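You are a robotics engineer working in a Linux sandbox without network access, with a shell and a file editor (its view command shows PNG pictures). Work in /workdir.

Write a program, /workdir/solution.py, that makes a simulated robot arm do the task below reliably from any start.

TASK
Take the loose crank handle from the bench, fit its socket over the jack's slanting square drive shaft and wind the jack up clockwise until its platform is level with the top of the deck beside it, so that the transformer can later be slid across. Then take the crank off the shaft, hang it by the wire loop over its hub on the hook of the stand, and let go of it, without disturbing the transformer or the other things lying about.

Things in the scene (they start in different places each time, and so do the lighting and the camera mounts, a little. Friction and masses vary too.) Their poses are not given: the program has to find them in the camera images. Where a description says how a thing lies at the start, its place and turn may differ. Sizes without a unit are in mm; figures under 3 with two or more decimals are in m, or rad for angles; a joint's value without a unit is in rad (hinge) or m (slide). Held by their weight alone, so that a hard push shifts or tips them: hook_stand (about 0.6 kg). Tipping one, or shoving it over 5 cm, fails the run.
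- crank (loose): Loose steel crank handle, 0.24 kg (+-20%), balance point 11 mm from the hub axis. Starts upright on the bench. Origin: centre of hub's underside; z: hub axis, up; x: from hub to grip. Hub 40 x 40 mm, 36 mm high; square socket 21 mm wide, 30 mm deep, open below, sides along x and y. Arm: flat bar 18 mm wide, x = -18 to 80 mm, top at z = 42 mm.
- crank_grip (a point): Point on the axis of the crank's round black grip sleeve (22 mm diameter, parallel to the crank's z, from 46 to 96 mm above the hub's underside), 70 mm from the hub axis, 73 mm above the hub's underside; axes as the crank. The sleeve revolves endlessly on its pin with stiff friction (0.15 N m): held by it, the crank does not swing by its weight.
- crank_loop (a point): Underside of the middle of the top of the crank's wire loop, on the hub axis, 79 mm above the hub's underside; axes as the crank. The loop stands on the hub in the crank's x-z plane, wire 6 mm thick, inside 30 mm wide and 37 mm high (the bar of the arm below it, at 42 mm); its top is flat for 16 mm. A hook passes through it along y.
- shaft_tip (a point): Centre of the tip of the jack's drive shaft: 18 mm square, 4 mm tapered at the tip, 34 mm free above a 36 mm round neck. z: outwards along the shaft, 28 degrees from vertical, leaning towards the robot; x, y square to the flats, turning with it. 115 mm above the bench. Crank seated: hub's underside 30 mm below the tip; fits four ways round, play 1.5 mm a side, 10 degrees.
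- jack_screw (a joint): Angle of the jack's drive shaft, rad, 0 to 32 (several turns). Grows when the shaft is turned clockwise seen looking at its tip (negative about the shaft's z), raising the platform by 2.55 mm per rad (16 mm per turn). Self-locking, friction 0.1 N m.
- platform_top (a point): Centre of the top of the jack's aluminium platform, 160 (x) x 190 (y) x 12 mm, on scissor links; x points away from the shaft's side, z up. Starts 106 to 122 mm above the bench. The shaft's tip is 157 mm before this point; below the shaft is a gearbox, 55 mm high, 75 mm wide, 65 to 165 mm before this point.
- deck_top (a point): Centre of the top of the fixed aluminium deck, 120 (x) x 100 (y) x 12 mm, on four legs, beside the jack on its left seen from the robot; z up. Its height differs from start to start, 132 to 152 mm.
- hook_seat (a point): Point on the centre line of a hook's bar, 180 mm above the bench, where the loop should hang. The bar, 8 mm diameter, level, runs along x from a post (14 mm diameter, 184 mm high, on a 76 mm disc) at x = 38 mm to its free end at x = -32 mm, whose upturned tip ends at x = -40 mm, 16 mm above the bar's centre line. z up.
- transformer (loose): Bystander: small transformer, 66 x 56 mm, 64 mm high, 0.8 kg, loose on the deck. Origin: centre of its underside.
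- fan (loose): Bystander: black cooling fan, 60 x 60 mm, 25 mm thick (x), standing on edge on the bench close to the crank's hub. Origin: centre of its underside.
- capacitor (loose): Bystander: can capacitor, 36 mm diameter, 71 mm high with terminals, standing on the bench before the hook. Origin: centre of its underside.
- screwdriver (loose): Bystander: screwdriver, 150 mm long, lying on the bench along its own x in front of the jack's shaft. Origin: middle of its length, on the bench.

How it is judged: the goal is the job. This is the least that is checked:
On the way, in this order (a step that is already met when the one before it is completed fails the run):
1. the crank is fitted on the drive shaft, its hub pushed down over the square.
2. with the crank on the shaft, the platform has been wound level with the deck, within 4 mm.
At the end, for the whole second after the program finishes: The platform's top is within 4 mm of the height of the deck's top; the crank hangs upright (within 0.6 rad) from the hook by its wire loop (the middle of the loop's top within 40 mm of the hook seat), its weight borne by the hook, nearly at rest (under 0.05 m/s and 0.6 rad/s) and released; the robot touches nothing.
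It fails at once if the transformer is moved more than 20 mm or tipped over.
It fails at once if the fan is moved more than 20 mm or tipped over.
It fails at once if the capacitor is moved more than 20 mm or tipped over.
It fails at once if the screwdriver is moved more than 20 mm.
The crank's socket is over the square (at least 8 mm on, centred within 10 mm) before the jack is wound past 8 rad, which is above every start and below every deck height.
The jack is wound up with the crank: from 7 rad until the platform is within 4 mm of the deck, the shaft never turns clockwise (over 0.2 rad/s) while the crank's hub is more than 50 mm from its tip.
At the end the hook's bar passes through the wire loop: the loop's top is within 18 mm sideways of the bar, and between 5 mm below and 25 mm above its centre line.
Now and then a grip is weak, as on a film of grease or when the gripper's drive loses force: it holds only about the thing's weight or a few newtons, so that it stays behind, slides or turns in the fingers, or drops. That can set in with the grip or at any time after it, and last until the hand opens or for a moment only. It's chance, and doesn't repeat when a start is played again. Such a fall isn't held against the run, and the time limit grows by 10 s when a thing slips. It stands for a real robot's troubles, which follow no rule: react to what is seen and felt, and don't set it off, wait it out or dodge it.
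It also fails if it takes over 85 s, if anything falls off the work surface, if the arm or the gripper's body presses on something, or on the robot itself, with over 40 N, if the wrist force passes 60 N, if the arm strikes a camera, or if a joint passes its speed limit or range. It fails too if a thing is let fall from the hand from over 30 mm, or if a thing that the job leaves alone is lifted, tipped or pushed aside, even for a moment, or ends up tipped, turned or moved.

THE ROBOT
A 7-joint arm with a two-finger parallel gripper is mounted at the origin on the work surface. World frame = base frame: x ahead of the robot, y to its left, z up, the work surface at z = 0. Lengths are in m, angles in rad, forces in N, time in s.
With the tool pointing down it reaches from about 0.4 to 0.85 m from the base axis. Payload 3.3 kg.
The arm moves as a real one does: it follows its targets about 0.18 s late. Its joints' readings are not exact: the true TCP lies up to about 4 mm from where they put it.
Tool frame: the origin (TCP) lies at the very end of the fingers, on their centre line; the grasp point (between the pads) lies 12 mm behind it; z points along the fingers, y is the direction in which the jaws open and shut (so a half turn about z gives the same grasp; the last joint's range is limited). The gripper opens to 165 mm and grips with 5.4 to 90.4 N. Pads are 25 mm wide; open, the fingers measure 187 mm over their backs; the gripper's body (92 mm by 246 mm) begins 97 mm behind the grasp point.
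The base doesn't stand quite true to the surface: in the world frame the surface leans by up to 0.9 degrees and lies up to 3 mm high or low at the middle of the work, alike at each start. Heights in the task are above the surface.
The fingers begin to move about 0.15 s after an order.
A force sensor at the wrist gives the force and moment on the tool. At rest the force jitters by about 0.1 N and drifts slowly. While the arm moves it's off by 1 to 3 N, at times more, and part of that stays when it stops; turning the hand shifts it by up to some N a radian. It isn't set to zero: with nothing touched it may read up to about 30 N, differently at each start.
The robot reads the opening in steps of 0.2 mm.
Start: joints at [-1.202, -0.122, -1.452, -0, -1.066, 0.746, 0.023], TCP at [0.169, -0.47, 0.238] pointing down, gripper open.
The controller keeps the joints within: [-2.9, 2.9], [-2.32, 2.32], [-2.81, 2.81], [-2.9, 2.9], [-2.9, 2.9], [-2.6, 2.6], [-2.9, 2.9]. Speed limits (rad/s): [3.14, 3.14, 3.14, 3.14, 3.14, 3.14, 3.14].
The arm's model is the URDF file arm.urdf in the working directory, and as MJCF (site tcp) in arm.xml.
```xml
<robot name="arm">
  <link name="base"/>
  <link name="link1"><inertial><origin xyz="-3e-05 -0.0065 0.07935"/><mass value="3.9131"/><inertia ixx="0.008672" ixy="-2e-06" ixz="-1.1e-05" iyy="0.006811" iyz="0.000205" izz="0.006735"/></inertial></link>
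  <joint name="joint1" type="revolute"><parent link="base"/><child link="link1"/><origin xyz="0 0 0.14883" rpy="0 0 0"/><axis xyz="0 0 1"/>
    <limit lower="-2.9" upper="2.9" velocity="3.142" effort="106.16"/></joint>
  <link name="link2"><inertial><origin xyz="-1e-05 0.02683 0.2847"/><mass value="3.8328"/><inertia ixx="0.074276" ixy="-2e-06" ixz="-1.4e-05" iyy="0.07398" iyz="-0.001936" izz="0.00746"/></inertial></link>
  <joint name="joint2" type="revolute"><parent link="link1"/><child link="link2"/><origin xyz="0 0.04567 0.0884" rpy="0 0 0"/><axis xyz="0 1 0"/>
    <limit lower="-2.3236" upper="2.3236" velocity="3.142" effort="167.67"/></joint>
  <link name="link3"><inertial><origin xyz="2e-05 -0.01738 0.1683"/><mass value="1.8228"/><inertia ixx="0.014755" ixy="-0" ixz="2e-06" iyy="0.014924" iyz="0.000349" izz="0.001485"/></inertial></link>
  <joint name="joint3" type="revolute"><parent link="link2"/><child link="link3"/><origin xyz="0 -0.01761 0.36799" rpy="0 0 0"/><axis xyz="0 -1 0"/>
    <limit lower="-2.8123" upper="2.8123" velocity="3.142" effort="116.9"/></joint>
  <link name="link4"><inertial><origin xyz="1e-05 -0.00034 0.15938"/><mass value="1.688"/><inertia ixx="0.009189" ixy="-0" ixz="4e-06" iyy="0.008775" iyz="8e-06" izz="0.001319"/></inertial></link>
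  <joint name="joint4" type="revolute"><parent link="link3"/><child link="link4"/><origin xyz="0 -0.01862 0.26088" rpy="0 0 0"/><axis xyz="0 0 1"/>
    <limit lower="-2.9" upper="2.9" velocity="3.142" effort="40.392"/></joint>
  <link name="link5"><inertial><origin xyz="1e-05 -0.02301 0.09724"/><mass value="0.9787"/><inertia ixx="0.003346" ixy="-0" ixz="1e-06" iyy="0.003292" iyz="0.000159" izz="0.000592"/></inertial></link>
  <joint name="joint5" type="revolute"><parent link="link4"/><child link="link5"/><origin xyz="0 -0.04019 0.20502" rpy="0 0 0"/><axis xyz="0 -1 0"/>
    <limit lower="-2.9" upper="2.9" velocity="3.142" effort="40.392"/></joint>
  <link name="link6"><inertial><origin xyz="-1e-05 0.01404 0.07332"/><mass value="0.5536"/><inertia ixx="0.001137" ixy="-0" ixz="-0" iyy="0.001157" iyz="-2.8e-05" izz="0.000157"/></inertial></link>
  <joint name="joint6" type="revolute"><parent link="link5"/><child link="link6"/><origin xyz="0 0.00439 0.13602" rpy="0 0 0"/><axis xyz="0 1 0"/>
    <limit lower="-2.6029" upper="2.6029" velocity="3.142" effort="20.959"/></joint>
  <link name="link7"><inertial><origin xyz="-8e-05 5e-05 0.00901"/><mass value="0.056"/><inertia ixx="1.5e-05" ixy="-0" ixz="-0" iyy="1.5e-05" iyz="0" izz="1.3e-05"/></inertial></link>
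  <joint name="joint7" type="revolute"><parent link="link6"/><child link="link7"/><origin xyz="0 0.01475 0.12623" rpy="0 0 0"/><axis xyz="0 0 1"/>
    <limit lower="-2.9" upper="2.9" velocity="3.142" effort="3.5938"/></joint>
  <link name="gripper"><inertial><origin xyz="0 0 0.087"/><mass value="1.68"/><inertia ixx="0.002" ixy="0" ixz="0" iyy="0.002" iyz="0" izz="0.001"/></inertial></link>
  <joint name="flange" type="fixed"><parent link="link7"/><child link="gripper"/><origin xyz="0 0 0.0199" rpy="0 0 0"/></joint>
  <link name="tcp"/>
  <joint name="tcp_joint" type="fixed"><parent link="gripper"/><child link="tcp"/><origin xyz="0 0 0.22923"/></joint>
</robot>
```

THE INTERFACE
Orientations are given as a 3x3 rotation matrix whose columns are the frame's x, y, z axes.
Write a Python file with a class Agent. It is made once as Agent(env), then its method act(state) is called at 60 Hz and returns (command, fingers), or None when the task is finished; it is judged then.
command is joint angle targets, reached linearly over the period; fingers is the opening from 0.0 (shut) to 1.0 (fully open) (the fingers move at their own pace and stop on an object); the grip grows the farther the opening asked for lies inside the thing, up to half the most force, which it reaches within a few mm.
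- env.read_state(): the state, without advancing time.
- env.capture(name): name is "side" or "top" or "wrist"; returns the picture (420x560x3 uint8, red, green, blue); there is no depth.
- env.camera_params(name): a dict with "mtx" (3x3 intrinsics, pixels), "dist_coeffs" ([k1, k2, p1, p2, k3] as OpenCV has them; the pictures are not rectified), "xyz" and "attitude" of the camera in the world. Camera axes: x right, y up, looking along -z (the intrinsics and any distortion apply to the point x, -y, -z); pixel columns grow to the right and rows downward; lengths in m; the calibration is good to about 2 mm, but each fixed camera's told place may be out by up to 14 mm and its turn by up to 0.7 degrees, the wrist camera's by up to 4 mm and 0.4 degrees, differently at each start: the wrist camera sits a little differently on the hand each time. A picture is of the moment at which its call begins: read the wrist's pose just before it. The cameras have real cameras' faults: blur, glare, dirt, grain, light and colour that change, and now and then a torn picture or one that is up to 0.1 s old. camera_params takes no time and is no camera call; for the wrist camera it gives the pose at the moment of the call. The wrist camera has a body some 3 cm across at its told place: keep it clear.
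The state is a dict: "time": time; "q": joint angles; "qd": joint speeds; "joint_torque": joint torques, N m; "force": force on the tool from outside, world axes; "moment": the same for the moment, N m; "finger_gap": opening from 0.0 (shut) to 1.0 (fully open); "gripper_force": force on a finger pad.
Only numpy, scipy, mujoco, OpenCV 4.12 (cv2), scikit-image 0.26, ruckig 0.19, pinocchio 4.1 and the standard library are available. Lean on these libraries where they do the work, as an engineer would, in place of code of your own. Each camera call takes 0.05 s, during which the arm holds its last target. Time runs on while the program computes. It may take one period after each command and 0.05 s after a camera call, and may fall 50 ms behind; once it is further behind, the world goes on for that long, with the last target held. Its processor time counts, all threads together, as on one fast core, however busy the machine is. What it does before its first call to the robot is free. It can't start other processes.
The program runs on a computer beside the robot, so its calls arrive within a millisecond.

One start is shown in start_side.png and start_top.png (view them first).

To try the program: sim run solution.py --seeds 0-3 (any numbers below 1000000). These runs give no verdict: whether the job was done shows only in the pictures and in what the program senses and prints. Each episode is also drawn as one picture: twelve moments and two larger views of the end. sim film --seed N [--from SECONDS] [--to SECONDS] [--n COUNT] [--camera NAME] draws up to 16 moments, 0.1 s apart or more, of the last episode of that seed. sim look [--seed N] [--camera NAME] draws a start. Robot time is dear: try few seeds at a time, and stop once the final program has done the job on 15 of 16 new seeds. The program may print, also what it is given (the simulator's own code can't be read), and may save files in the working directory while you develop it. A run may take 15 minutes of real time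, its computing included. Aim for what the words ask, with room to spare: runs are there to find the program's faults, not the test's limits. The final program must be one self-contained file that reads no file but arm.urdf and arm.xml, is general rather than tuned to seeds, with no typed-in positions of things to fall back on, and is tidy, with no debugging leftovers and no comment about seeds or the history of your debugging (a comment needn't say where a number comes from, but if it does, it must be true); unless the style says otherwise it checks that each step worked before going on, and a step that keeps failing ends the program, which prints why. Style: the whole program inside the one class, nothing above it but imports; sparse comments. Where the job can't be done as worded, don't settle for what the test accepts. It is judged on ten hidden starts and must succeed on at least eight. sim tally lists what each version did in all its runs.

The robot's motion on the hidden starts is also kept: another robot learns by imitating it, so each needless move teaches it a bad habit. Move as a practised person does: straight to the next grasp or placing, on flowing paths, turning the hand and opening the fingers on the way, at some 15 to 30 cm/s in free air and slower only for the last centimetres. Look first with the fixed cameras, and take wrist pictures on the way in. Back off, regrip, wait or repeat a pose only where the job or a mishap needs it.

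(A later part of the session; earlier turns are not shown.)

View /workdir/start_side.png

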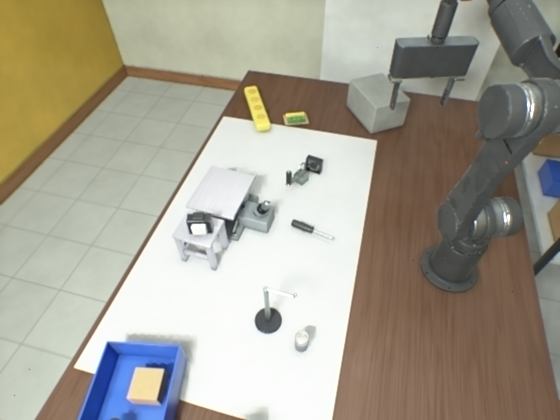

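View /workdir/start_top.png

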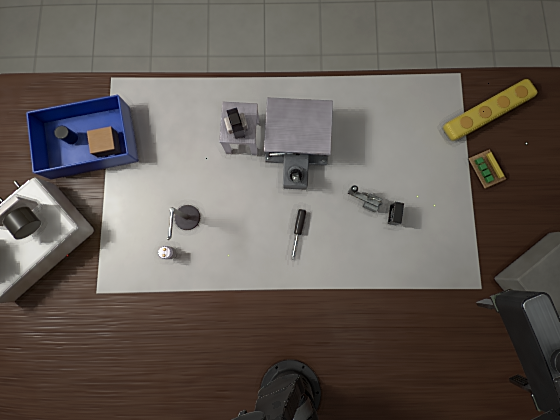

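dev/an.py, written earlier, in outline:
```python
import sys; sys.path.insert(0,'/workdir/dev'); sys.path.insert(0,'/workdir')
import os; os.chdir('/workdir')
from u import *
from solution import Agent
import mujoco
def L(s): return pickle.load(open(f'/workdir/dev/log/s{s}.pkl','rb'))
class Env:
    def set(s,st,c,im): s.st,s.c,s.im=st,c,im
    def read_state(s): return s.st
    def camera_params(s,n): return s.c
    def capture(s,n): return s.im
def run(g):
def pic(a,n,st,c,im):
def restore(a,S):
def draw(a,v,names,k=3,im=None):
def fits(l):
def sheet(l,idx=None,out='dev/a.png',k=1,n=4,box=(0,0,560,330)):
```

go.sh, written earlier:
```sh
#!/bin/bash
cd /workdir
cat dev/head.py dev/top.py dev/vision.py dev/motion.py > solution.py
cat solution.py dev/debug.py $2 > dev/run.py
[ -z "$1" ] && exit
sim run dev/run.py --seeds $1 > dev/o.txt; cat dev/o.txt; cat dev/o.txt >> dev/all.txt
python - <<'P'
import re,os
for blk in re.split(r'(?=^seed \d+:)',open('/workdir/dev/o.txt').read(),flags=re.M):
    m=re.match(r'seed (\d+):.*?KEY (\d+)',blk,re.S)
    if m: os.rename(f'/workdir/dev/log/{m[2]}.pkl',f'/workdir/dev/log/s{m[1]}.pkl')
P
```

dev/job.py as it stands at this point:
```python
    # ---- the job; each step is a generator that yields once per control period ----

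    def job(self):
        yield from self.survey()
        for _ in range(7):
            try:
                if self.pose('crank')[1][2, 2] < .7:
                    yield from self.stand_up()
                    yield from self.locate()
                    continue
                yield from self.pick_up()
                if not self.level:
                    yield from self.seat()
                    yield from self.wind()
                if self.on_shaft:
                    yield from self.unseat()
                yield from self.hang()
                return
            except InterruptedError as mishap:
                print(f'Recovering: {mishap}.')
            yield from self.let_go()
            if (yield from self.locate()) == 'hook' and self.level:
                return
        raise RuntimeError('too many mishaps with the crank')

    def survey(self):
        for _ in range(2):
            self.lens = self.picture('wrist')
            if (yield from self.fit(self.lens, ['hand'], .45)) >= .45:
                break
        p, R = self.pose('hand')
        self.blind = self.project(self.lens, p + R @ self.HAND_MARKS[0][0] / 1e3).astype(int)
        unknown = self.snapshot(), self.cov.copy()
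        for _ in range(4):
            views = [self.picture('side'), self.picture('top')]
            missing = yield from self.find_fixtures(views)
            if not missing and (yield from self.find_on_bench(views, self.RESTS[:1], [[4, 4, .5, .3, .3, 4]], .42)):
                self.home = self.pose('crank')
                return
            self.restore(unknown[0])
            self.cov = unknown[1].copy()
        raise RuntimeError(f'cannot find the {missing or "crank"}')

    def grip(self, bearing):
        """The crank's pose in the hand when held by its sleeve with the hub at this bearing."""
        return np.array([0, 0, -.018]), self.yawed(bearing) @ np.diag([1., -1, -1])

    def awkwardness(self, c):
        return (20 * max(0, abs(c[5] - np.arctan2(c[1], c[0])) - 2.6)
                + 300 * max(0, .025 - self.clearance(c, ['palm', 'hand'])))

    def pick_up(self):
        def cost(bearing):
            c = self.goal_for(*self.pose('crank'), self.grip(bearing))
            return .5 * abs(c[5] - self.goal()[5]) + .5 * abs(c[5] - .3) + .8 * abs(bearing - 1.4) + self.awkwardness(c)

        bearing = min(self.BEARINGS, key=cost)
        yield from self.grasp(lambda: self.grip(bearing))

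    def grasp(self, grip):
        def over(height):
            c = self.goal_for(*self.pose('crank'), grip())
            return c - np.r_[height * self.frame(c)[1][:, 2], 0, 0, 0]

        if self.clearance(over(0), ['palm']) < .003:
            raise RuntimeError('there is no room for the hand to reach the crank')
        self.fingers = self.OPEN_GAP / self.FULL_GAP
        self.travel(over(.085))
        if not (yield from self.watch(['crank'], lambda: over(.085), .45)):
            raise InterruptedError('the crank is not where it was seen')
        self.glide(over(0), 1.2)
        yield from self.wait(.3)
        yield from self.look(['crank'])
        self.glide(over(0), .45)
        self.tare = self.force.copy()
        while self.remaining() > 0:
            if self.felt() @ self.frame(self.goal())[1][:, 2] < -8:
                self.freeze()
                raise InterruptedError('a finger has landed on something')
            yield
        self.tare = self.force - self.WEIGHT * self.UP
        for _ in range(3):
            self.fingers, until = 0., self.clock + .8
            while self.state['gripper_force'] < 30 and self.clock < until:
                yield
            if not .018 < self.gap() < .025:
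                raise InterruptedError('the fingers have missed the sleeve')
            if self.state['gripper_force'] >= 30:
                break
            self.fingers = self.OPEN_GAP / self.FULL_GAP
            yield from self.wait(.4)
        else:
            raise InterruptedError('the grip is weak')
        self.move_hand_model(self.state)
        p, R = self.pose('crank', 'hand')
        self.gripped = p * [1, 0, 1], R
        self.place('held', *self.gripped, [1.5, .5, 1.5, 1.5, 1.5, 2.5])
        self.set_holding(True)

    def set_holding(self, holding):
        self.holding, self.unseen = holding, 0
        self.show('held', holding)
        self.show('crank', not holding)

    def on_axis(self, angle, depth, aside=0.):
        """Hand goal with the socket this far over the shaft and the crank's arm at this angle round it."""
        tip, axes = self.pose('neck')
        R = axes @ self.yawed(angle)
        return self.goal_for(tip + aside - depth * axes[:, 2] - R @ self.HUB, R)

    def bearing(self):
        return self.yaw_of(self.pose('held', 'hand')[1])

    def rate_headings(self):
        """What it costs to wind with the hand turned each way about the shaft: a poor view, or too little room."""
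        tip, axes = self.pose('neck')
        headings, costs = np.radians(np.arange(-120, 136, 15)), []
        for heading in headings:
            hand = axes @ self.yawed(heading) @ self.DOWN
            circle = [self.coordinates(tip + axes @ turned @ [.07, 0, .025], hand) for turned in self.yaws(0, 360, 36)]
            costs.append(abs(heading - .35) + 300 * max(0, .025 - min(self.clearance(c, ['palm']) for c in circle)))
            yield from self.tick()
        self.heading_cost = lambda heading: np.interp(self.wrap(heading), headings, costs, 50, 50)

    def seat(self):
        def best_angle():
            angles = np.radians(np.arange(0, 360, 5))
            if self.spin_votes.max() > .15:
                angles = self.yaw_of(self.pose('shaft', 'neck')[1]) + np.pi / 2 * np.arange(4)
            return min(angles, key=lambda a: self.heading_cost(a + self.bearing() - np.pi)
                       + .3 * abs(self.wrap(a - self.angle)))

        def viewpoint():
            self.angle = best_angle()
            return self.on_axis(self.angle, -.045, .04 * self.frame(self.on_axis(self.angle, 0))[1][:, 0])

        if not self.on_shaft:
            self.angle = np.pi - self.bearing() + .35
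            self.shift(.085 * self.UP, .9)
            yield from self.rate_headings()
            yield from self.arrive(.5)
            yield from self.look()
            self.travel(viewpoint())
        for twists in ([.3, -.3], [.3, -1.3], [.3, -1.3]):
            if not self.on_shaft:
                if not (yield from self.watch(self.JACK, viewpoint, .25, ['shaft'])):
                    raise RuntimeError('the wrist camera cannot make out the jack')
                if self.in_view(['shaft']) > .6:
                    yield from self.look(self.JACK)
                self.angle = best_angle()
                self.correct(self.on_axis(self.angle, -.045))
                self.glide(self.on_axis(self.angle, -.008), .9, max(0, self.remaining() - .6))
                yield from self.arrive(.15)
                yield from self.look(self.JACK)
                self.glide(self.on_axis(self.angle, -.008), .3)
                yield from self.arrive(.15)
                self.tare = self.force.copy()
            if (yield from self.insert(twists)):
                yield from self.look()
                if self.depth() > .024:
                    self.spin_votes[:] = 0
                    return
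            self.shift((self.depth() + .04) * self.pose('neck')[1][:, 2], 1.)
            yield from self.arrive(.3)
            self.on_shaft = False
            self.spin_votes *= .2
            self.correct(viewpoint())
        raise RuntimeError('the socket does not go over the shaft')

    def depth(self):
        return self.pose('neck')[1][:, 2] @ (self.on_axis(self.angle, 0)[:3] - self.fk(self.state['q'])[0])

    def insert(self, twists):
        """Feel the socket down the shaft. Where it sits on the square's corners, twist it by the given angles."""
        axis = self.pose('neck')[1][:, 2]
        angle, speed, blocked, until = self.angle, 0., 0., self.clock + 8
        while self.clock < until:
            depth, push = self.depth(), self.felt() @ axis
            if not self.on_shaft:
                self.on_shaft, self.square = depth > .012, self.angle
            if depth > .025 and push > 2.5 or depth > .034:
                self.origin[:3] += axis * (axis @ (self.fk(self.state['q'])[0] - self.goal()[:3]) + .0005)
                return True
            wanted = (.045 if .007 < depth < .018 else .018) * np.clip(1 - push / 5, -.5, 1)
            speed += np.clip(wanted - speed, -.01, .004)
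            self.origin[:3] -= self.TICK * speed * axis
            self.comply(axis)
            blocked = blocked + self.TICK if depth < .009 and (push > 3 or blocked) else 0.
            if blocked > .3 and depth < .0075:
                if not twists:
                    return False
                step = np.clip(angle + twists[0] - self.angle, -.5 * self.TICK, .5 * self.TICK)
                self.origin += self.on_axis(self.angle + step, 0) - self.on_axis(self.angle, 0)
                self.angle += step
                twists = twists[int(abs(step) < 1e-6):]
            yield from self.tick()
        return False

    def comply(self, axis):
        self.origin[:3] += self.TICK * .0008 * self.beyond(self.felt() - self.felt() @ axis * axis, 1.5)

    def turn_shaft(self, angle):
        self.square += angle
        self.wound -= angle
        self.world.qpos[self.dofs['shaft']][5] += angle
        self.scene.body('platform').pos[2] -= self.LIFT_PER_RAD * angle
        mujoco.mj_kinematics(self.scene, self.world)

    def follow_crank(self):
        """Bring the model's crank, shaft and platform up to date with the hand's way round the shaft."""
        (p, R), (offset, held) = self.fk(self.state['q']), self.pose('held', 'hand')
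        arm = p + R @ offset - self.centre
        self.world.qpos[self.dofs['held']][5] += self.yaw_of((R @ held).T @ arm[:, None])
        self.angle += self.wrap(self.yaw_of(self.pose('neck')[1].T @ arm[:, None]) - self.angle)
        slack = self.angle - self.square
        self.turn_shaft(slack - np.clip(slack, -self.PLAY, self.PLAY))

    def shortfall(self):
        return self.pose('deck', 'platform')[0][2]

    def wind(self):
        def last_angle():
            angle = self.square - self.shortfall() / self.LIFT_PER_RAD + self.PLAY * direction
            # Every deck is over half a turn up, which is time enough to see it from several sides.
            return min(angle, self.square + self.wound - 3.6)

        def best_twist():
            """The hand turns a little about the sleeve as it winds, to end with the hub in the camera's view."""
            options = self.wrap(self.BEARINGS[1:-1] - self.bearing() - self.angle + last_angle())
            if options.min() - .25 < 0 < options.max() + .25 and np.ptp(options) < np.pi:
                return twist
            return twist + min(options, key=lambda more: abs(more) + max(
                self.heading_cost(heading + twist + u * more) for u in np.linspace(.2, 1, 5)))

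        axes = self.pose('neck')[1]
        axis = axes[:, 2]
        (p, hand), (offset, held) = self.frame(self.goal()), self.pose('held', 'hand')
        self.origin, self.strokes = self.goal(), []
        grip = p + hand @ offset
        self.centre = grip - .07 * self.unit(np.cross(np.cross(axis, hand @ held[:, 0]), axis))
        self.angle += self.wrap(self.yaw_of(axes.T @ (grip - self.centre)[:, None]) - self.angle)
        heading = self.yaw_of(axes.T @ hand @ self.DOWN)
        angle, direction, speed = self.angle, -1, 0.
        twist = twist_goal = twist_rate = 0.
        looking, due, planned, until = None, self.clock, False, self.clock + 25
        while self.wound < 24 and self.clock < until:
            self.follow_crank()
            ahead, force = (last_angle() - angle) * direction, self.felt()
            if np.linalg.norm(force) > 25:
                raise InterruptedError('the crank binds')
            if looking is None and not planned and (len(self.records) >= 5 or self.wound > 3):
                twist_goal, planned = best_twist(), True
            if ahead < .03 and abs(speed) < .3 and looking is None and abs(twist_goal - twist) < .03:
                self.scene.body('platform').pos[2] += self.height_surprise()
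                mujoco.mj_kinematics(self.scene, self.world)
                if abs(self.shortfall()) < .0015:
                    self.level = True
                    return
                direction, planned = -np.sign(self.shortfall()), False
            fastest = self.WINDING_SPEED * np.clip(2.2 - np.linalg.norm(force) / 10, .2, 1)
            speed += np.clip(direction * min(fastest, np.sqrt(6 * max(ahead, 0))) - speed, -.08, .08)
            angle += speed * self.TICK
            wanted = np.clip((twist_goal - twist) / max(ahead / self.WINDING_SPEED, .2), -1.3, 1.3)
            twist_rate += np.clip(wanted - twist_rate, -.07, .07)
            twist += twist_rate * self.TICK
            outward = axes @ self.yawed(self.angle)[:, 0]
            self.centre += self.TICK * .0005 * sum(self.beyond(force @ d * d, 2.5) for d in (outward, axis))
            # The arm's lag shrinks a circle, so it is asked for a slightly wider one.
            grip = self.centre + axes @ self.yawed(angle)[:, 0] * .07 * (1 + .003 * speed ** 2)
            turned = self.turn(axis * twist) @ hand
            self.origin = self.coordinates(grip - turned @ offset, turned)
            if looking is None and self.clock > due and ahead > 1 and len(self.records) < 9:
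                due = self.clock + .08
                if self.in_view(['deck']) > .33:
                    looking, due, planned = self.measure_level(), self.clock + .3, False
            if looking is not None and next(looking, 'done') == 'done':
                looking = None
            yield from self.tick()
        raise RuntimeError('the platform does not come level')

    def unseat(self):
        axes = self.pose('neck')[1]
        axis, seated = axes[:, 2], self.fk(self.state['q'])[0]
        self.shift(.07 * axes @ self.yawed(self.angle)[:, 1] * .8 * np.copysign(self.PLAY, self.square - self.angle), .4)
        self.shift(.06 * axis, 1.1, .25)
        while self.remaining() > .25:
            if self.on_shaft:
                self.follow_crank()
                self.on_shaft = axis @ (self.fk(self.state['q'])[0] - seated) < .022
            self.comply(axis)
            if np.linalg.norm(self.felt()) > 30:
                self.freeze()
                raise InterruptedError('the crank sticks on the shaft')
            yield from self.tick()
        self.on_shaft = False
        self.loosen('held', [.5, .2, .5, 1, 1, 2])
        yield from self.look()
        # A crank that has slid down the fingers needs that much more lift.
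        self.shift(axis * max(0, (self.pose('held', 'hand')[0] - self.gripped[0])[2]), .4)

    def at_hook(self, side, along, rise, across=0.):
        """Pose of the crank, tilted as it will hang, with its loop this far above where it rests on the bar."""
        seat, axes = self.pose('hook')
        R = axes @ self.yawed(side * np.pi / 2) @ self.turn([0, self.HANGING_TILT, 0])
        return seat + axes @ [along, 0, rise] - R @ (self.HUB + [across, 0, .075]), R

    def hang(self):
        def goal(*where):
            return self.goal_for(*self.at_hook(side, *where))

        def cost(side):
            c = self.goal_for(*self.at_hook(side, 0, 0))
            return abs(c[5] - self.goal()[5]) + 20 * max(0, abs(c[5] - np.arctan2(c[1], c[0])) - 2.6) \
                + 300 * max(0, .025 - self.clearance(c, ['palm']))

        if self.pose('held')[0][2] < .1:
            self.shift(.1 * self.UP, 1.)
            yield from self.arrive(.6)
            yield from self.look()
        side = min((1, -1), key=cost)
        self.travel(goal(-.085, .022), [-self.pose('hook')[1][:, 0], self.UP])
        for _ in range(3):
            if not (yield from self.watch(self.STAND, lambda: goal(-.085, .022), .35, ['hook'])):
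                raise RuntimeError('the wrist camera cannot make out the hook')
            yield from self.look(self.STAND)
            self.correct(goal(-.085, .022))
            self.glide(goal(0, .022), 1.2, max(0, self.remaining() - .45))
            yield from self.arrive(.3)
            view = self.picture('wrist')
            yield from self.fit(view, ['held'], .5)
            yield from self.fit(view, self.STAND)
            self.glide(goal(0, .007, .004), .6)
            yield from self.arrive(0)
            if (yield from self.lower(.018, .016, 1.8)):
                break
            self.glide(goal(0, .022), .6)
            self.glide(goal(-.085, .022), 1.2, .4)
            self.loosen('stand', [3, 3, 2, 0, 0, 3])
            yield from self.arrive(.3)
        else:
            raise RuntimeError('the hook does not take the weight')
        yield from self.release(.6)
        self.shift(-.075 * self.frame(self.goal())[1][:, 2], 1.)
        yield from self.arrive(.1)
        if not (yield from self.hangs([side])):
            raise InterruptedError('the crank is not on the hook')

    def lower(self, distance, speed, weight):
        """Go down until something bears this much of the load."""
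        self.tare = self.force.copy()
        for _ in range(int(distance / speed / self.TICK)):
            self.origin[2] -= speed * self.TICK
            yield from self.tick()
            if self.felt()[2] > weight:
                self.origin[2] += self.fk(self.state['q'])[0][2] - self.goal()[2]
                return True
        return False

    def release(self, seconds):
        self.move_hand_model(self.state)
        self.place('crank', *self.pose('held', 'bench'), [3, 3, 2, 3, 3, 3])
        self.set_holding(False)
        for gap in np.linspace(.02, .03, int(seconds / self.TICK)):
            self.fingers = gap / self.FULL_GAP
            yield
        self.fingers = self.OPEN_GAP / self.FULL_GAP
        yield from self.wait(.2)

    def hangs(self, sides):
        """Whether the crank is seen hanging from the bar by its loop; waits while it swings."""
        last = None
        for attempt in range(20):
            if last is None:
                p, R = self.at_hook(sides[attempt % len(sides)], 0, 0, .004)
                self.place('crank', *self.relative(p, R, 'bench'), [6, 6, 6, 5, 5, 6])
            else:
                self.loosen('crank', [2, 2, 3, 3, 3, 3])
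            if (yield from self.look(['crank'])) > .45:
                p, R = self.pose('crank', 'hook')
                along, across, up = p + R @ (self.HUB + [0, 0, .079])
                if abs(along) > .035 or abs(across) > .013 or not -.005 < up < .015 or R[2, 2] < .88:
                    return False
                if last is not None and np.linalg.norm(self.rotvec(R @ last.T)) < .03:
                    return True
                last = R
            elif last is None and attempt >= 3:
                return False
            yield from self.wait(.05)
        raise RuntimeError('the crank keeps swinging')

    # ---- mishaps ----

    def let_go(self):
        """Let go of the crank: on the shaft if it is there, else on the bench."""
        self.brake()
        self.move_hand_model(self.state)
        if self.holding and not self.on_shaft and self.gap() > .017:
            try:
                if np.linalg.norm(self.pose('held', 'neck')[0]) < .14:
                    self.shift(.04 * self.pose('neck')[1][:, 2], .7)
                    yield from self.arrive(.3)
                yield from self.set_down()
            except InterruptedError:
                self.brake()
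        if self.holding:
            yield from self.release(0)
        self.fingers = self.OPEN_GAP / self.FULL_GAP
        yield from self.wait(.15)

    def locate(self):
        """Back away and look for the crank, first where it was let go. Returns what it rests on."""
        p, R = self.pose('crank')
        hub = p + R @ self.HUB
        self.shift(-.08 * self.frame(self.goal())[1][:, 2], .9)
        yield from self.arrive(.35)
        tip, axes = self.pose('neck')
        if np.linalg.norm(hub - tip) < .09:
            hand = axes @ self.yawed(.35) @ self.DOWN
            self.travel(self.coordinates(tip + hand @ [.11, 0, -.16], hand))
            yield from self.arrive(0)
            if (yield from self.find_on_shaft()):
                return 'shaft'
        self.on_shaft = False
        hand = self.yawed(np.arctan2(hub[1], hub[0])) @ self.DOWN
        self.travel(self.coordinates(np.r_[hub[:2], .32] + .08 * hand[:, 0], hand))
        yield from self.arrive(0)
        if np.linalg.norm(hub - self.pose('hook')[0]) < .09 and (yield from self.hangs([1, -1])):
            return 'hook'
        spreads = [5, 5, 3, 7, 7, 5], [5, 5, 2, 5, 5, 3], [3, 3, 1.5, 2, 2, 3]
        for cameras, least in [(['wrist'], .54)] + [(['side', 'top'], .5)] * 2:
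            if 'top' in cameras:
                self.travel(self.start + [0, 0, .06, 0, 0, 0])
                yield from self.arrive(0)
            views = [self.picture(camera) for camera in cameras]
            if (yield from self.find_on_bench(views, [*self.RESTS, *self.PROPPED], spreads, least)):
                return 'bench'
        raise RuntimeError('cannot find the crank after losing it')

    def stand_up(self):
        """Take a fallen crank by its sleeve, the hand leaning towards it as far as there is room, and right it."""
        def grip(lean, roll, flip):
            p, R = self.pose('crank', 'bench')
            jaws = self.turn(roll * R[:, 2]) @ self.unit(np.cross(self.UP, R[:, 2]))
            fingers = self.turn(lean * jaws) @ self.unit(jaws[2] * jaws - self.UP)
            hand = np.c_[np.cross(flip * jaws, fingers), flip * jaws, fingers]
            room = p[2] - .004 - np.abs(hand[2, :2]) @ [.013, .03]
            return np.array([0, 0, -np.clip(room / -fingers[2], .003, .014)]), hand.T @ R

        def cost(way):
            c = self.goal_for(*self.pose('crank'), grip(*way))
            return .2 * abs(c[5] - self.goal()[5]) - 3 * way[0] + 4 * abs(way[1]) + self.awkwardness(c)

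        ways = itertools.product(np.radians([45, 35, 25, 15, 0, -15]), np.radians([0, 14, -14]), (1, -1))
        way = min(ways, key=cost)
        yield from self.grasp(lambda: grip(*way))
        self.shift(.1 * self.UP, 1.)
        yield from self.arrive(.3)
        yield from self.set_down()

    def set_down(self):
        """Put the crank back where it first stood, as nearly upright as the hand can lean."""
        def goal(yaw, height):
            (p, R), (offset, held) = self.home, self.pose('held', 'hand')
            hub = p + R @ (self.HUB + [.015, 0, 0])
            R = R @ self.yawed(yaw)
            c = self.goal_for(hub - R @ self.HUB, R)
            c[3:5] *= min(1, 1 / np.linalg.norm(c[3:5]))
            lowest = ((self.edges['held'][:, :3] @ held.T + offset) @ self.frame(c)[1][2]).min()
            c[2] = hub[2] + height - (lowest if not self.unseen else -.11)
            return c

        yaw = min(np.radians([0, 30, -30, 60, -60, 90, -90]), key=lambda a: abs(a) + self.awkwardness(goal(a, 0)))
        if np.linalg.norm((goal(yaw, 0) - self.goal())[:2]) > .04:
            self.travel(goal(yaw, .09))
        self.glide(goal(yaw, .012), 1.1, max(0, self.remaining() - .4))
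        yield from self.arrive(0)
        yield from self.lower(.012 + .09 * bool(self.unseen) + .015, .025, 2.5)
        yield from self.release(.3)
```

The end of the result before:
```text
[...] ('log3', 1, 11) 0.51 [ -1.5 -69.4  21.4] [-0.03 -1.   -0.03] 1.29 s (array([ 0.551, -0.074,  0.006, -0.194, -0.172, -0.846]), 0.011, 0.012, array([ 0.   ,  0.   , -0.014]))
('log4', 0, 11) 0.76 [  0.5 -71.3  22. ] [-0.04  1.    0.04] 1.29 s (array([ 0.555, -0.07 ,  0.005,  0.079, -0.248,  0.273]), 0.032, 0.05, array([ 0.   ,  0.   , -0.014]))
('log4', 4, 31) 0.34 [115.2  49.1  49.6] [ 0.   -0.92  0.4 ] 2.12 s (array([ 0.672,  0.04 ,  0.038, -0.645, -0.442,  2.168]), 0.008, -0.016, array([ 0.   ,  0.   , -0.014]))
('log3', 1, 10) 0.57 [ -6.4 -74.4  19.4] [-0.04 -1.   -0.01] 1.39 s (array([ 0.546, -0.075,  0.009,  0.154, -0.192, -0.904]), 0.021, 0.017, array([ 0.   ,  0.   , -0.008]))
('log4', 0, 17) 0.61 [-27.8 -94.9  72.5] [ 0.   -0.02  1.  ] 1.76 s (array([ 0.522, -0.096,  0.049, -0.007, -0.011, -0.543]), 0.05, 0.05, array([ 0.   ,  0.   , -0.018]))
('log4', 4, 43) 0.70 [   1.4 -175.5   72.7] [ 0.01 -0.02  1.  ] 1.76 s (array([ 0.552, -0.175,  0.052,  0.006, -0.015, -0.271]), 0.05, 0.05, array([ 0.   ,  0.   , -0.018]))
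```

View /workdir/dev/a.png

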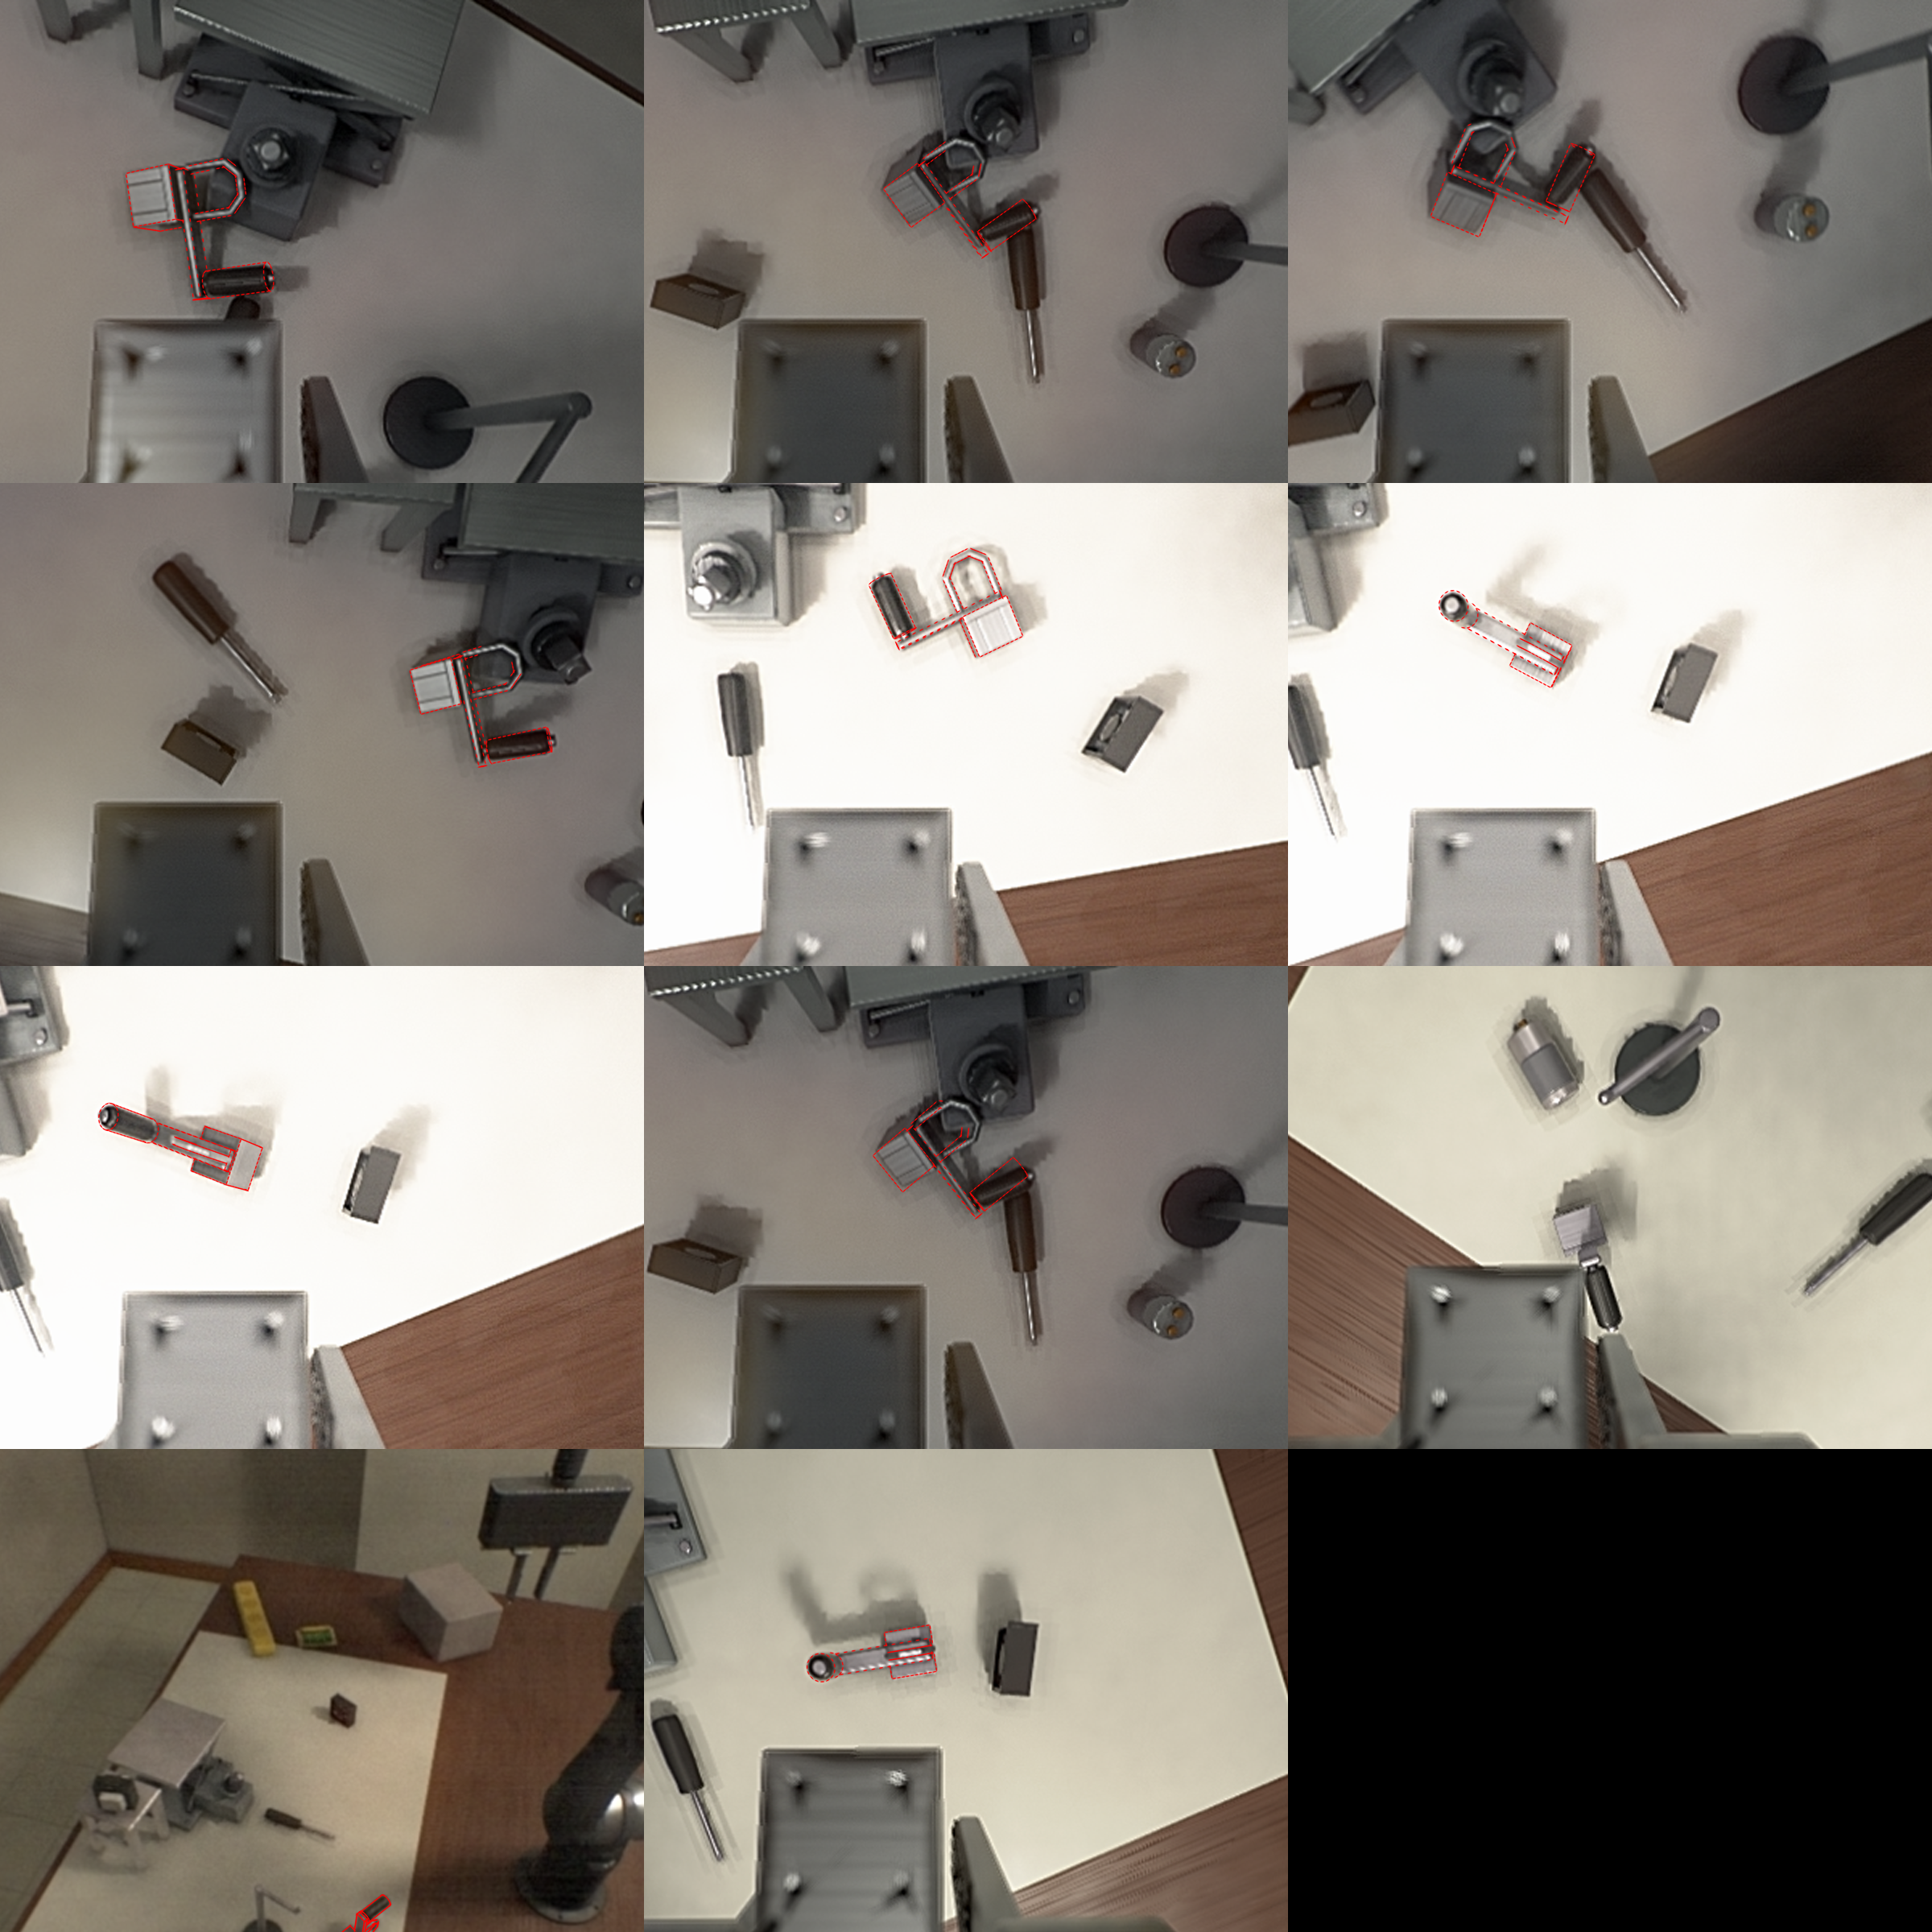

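```bash
cd /workdir/dev && python - <<'E'
s=open('job.py').read()
s=s.replace("if self.pose('crank')[1][2, 2] < .7:","if not self.on_shaft and self.pose('crank')[1][2, 2] < .95:")
s=s.replace("        way = min(ways, key=cost)\n","        way = min(ways, key=cost)\n        self.loosen('crank', [2, 2, 4, 3, 3, 0])\n")
open('job.py','w').write(s)
E
./go.sh 0,1 dev/slip.py | cut -c1-900
```

```text
seed 0: ran (41.33 s, 1.18 s of it while the program computed)
  peaks (forces smoothed over 0.04 s; joint_speed as a share of its limit): {'wrist_N': 13.25, 'joint_speed': 0.63}
  printed:
    INJECT seat 4.97
    Recovering: the crank cannot be seen in the fingers.
    KEY 38854 0.0:survey 0.4:survey/find_on_bench 0.5:pick_up/grasp 4.1:seat 5.7:let_go 6.1:locate 7.9:locate/find_on_bench 8.9:stand_up/grasp 11.8:stand_up 12.5:stand_up/set_down 14.3:stand_up/set_down/lower 15.3:stand_up/set_down 15.8:locate 18.0:locate/find_on_bench 19.0:pick_up/grasp 21.7:seat 24.8:seat/insert 26.5:seat 26.6:wind 32.6:unseat 33.8:hang 37.6:hang/lower 38.0:hang 39.7:hang/hangs 40.0:
    deck [127.5 172.3 145.4] shortfall 0.2 bench [-3.5  9.9  2.4]
    heights [(144.6, -1.2, 0.023), (144.8, -1.5, 0.023), (144.9, -1.6, 0.027), (145.0, -1.4, 0.026), (145.1, -1.6, 0.027), (145.4, -1.7, 0.028)]
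seed 1: ran (53.48 s, 1.48 s of it while the program computed)
  peaks (forces smoothed over 0.04 s; joint_speed as a share of its limit): {'wrist_N': 31.64, 'joint_speed': 0.69}
  printed:
    INJECT seat 7.07
    Recovering: the crank has slipped in the fingers.
    KEY 65386 0.0:survey 0.4:survey/find_on_bench 0.5:pick_up/grasp 5.5:seat 7.5:let_go 7.9:let_go/set_down 8.2:let_go 8.6:locate 10.2:locate/find_on_shaft 10.5:locate 11.7:locate/find_on_bench 12.9:locate 15.6:locate/find_on_bench 16.8:stand_up/grasp 20.7:stand_up 21.4:stand_up/set_down 24.1:stand_up/set_down/lower 24.7:stand_up/set_down 25.2:locate 27.3:locate/find_on_bench 28.2:pick_up/grasp 32.0:seat 36.2:seat/insert 37.9:seat 38.0:wind 45.3:unseat 46.5:hang 49.6:hang/lower 50.1:hang 51.9:hang/hangs 52.1:
    deck [107.3 165.4 148.2] shortfall 0.2 bench [-1.2  0.1 -1.7]
    heights [(148.8, -6.9, 0.026), (148.5, -7.5, 0.027), (148.2, -7.7, 0.029), (148.2, -7.7, 0.025), (148.5, -7.4, 0.026), (148.4, -7.3, 0.024), (148.2, -7.5, 0.024)]
seed 0 drawn, picture: /workdir/pics/film_54_0.png
seed 1 drawn, picture: /workdir/pics/film_54_1.png
2 run
```

View /workdir/pics/film_54_1.png

```bash
cd /workdir/dev && sim tally | tail -4; OPENBLAS_NUM_THREADS=1 python - <<'E'
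from an import *
l=L(1)
F=[(round(k['time'],2),k['phase'],np.linalg.norm(k['felt']).round(1)) for k in l['ticks'] if np.linalg.norm(k['felt'])>12]; print(F)
t=F[0][0]; ticks(l,t-.5,t+.8,4)
sheet(l,idx=[i for i,P in enumerate(l['pics']) if 11<P[1]['time']<28],box=(0,0,560,340),n=4)
E
```

View /workdir/dev/a.png

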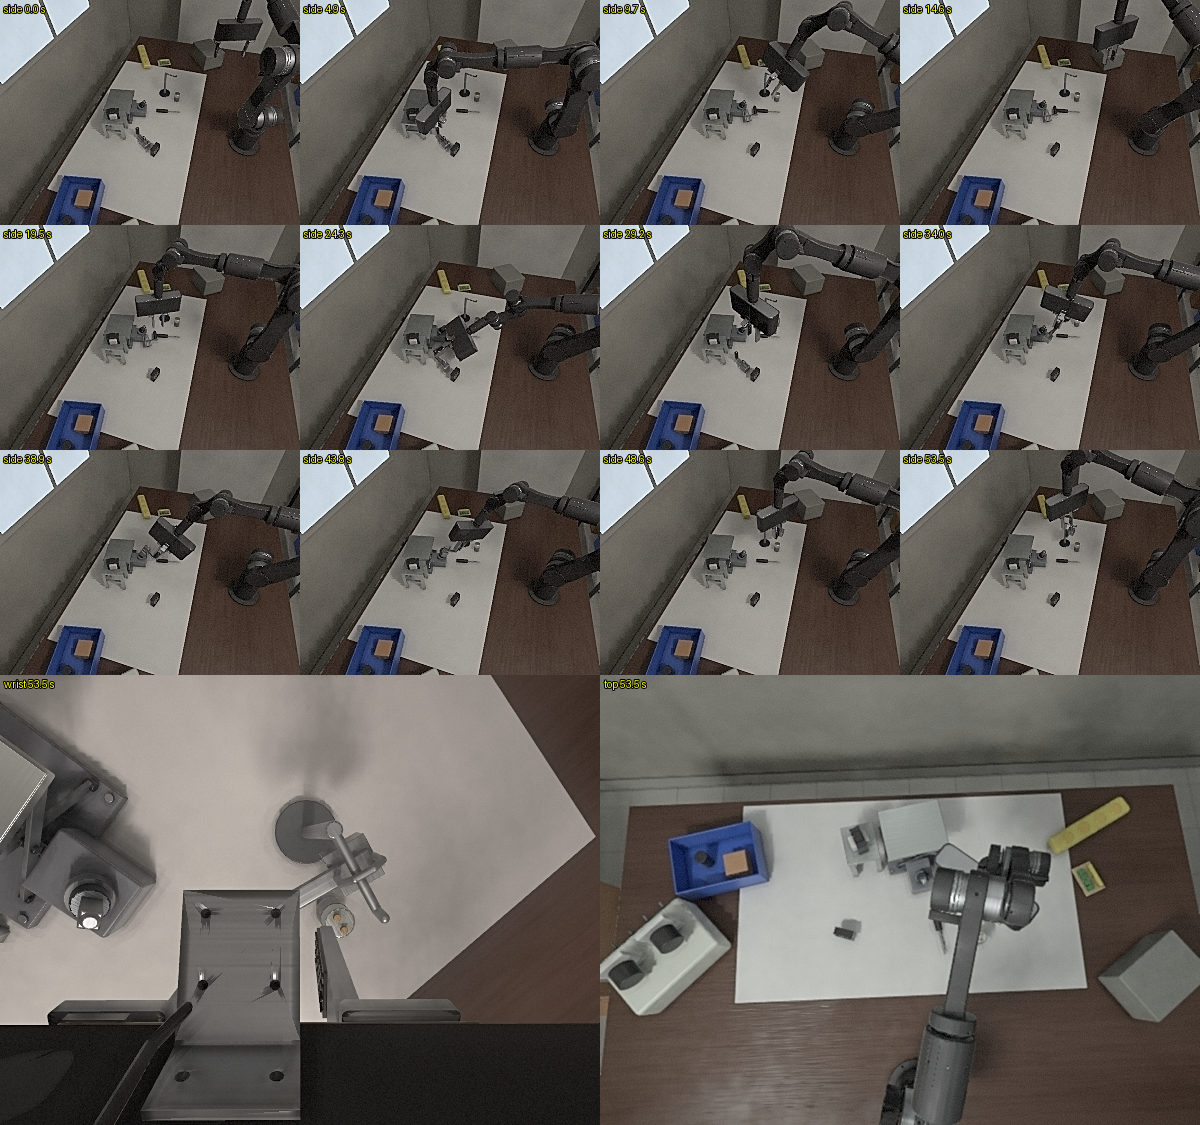

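```text
version 8, dev/run.py: 8 runs, on seeds 0-7; peak wrist force 16 N, highest fall 69 mm, largest shift of a thing to be left alone 364 mm
version 9, dev/run.py: 3 runs, on seeds 0-1,4; peak wrist force 24 N, highest fall 72 mm, largest shift of a thing to be left alone 111 mm
version 10, dev/run.py: 2 runs, on seeds 0-1; peak wrist force 32 N, highest fall 70 mm, largest shift of a thing to be left alone 0 mm
The program as it stands hasn't run.
[(20.62, 'stand_up/grasp', np.float64(12.6)), (20.63, 'stand_up/grasp', np.float64(15.1)), (20.65, 'stand_up/grasp', np.float64(18.3)), (20.67, 'stand_up/grasp', np.float64(24.4)), (20.68, 'stand_up/grasp', np.float64(28.9)), (20.7, 'stand_up/grasp', np.float64(32.6)), (20.72, 'stand_up', np.float64(30.0)), (20.73, 'stand_up', np.float64(25.0)), (20.75, 'stand_up', np.float64(22.1)), (20.77, 'stand_up', np.float64(22.2)), (20.78, 'stand_up', np.float64(22.0)), (20.8, 'stand_up', np.float64(21.7)), (20.82, 'stand_up', np.float64(21.1)), (20.83, 'stand_up', np.float64(20.9)), (20.85, 'stand_up', np.float64(20.9)), (20.87, 'stand_up', np.float64(20.8)), (20.88, 'stand_up', np.float64(20.6)), (20.9, 'stand_up', np.float64(20.6)), (20.92, 'stand_up', np.float64(20.6)), (20.93, 'stand_up', np.float64(20.5)), (20.95, 'stand_up', np.float64(20.5)), (20.97, 'stand_up', np.float64(19.9)), (20.98, 'stand_up', np.float64(18.8)), (21.0, 'stand_up', np.float64(16.8)), (21.02, 'stand_up', np.float64(14.0))]
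20.13 up/grasp [543.4 -74.4  45.5] F [-1.6  0.1  0.5] M [-0.08 -0.02 -0.01] gap 46.1 grip 0
20.20 up/grasp [543.2 -74.4  38.3] F [-1.   0.4  0.9] M [-0.08 -0.02  0.02] gap 46.1 grip 0
20.27 up/grasp [543.1 -74.4  32.4] F [-0.1  0.5  0.1] M [-0.1  -0.02 -0.  ] gap 46.1 grip 0
20.33 up/grasp [543.1 -74.4  28. ] F [-0.8 -0.5 -0.1] M [-0.07 -0.02 -0.01] gap 46.1 grip 0
20.40 up/grasp [543.2 -74.3  25.2] F [-0.2 -0.4  5.4] M [-0.28  0.1   0.01] gap 46.1 grip 7
20.47 up/grasp [543.2 -74.3  25.2] F [-0.6 -0.1  5.1] M [-0.29  0.45  0.01] gap 46.1 grip 5
20.53 up/grasp [543.3 -74.4  25.1] F [-1.7 -0.3  8. ] M [-0.29  0.64 -0.01] gap 46.1 grip 6
20.60 up/grasp [543.  -74.5  25.1] F [-3.6 -0.6  9.8] M [-0.55  1.55 -0.07] gap 45.1 grip 7
20.67 up/grasp [538.8 -76.7  24.9] F [-12.2  -0.6  21.2] M [-0.15  3.51 -0.16] gap 33.7 grip 19
20.73 stand_up [537.2 -78.9  24.9] F [-10.6  -3.7  22.3] M [-0.9   2.39 -0.12] gap 21.3 grip 51
20.80 stand_up [537.1 -78.6  24.9] F [-10.6  -0.5  19. ] M [-0.34  2.87  0.02] gap 21.1 grip 52
20.87 stand_up [537.2 -78.6  24.9] F [-9.7 -1.2 18.4] M [-0.56  2.65 -0.02] gap 21.1 grip 51
20.93 stand_up [537.2 -78.6  24.9] F [-9.4 -1.2 18.2] M [-0.58  2.61 -0.01] gap 21.1 grip 51
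21.00 stand_up [537.3 -78.6  25. ] F [-8.6 -1.1 14.3] M [-0.57  2.17 -0.01] gap 21.1 grip 50
21.07 stand_up [537.5 -78.2  25.6] F [-5.  -2.   0.1] M [-0.58  0.73  0.02] gap 21.1 grip 45
21.13 stand_up [539.5 -75.7  28.3] F [-1.1  0.2 -8.6] M [-0.3   0.03 -0.  ] gap 21.1 grip 45
21.20 stand_up [541.5 -73.8  35.8] F [-1.   1.5 -9.6] M [ 0.01 -0.02 -0.01] gap 21.1 grip 45
21.27 stand_up [542.4 -73.7  46.7] F [-0.7  0.1 -8.6] M [-0.28  0.03 -0.  ] gap 21.1 grip 45
21.33 stand_up [542.8 -73.7  59.4] F [-0.4 -0.1 -7.5] M [-0.27  0.03 -0.  ] gap 21.1 grip 45
21.40 stand_up [543.2 -73.7  72.8] F [-1.1 -1.1 -6.5] M [-0.22  0.01 -0.01] gap 21.1 grip 45
```

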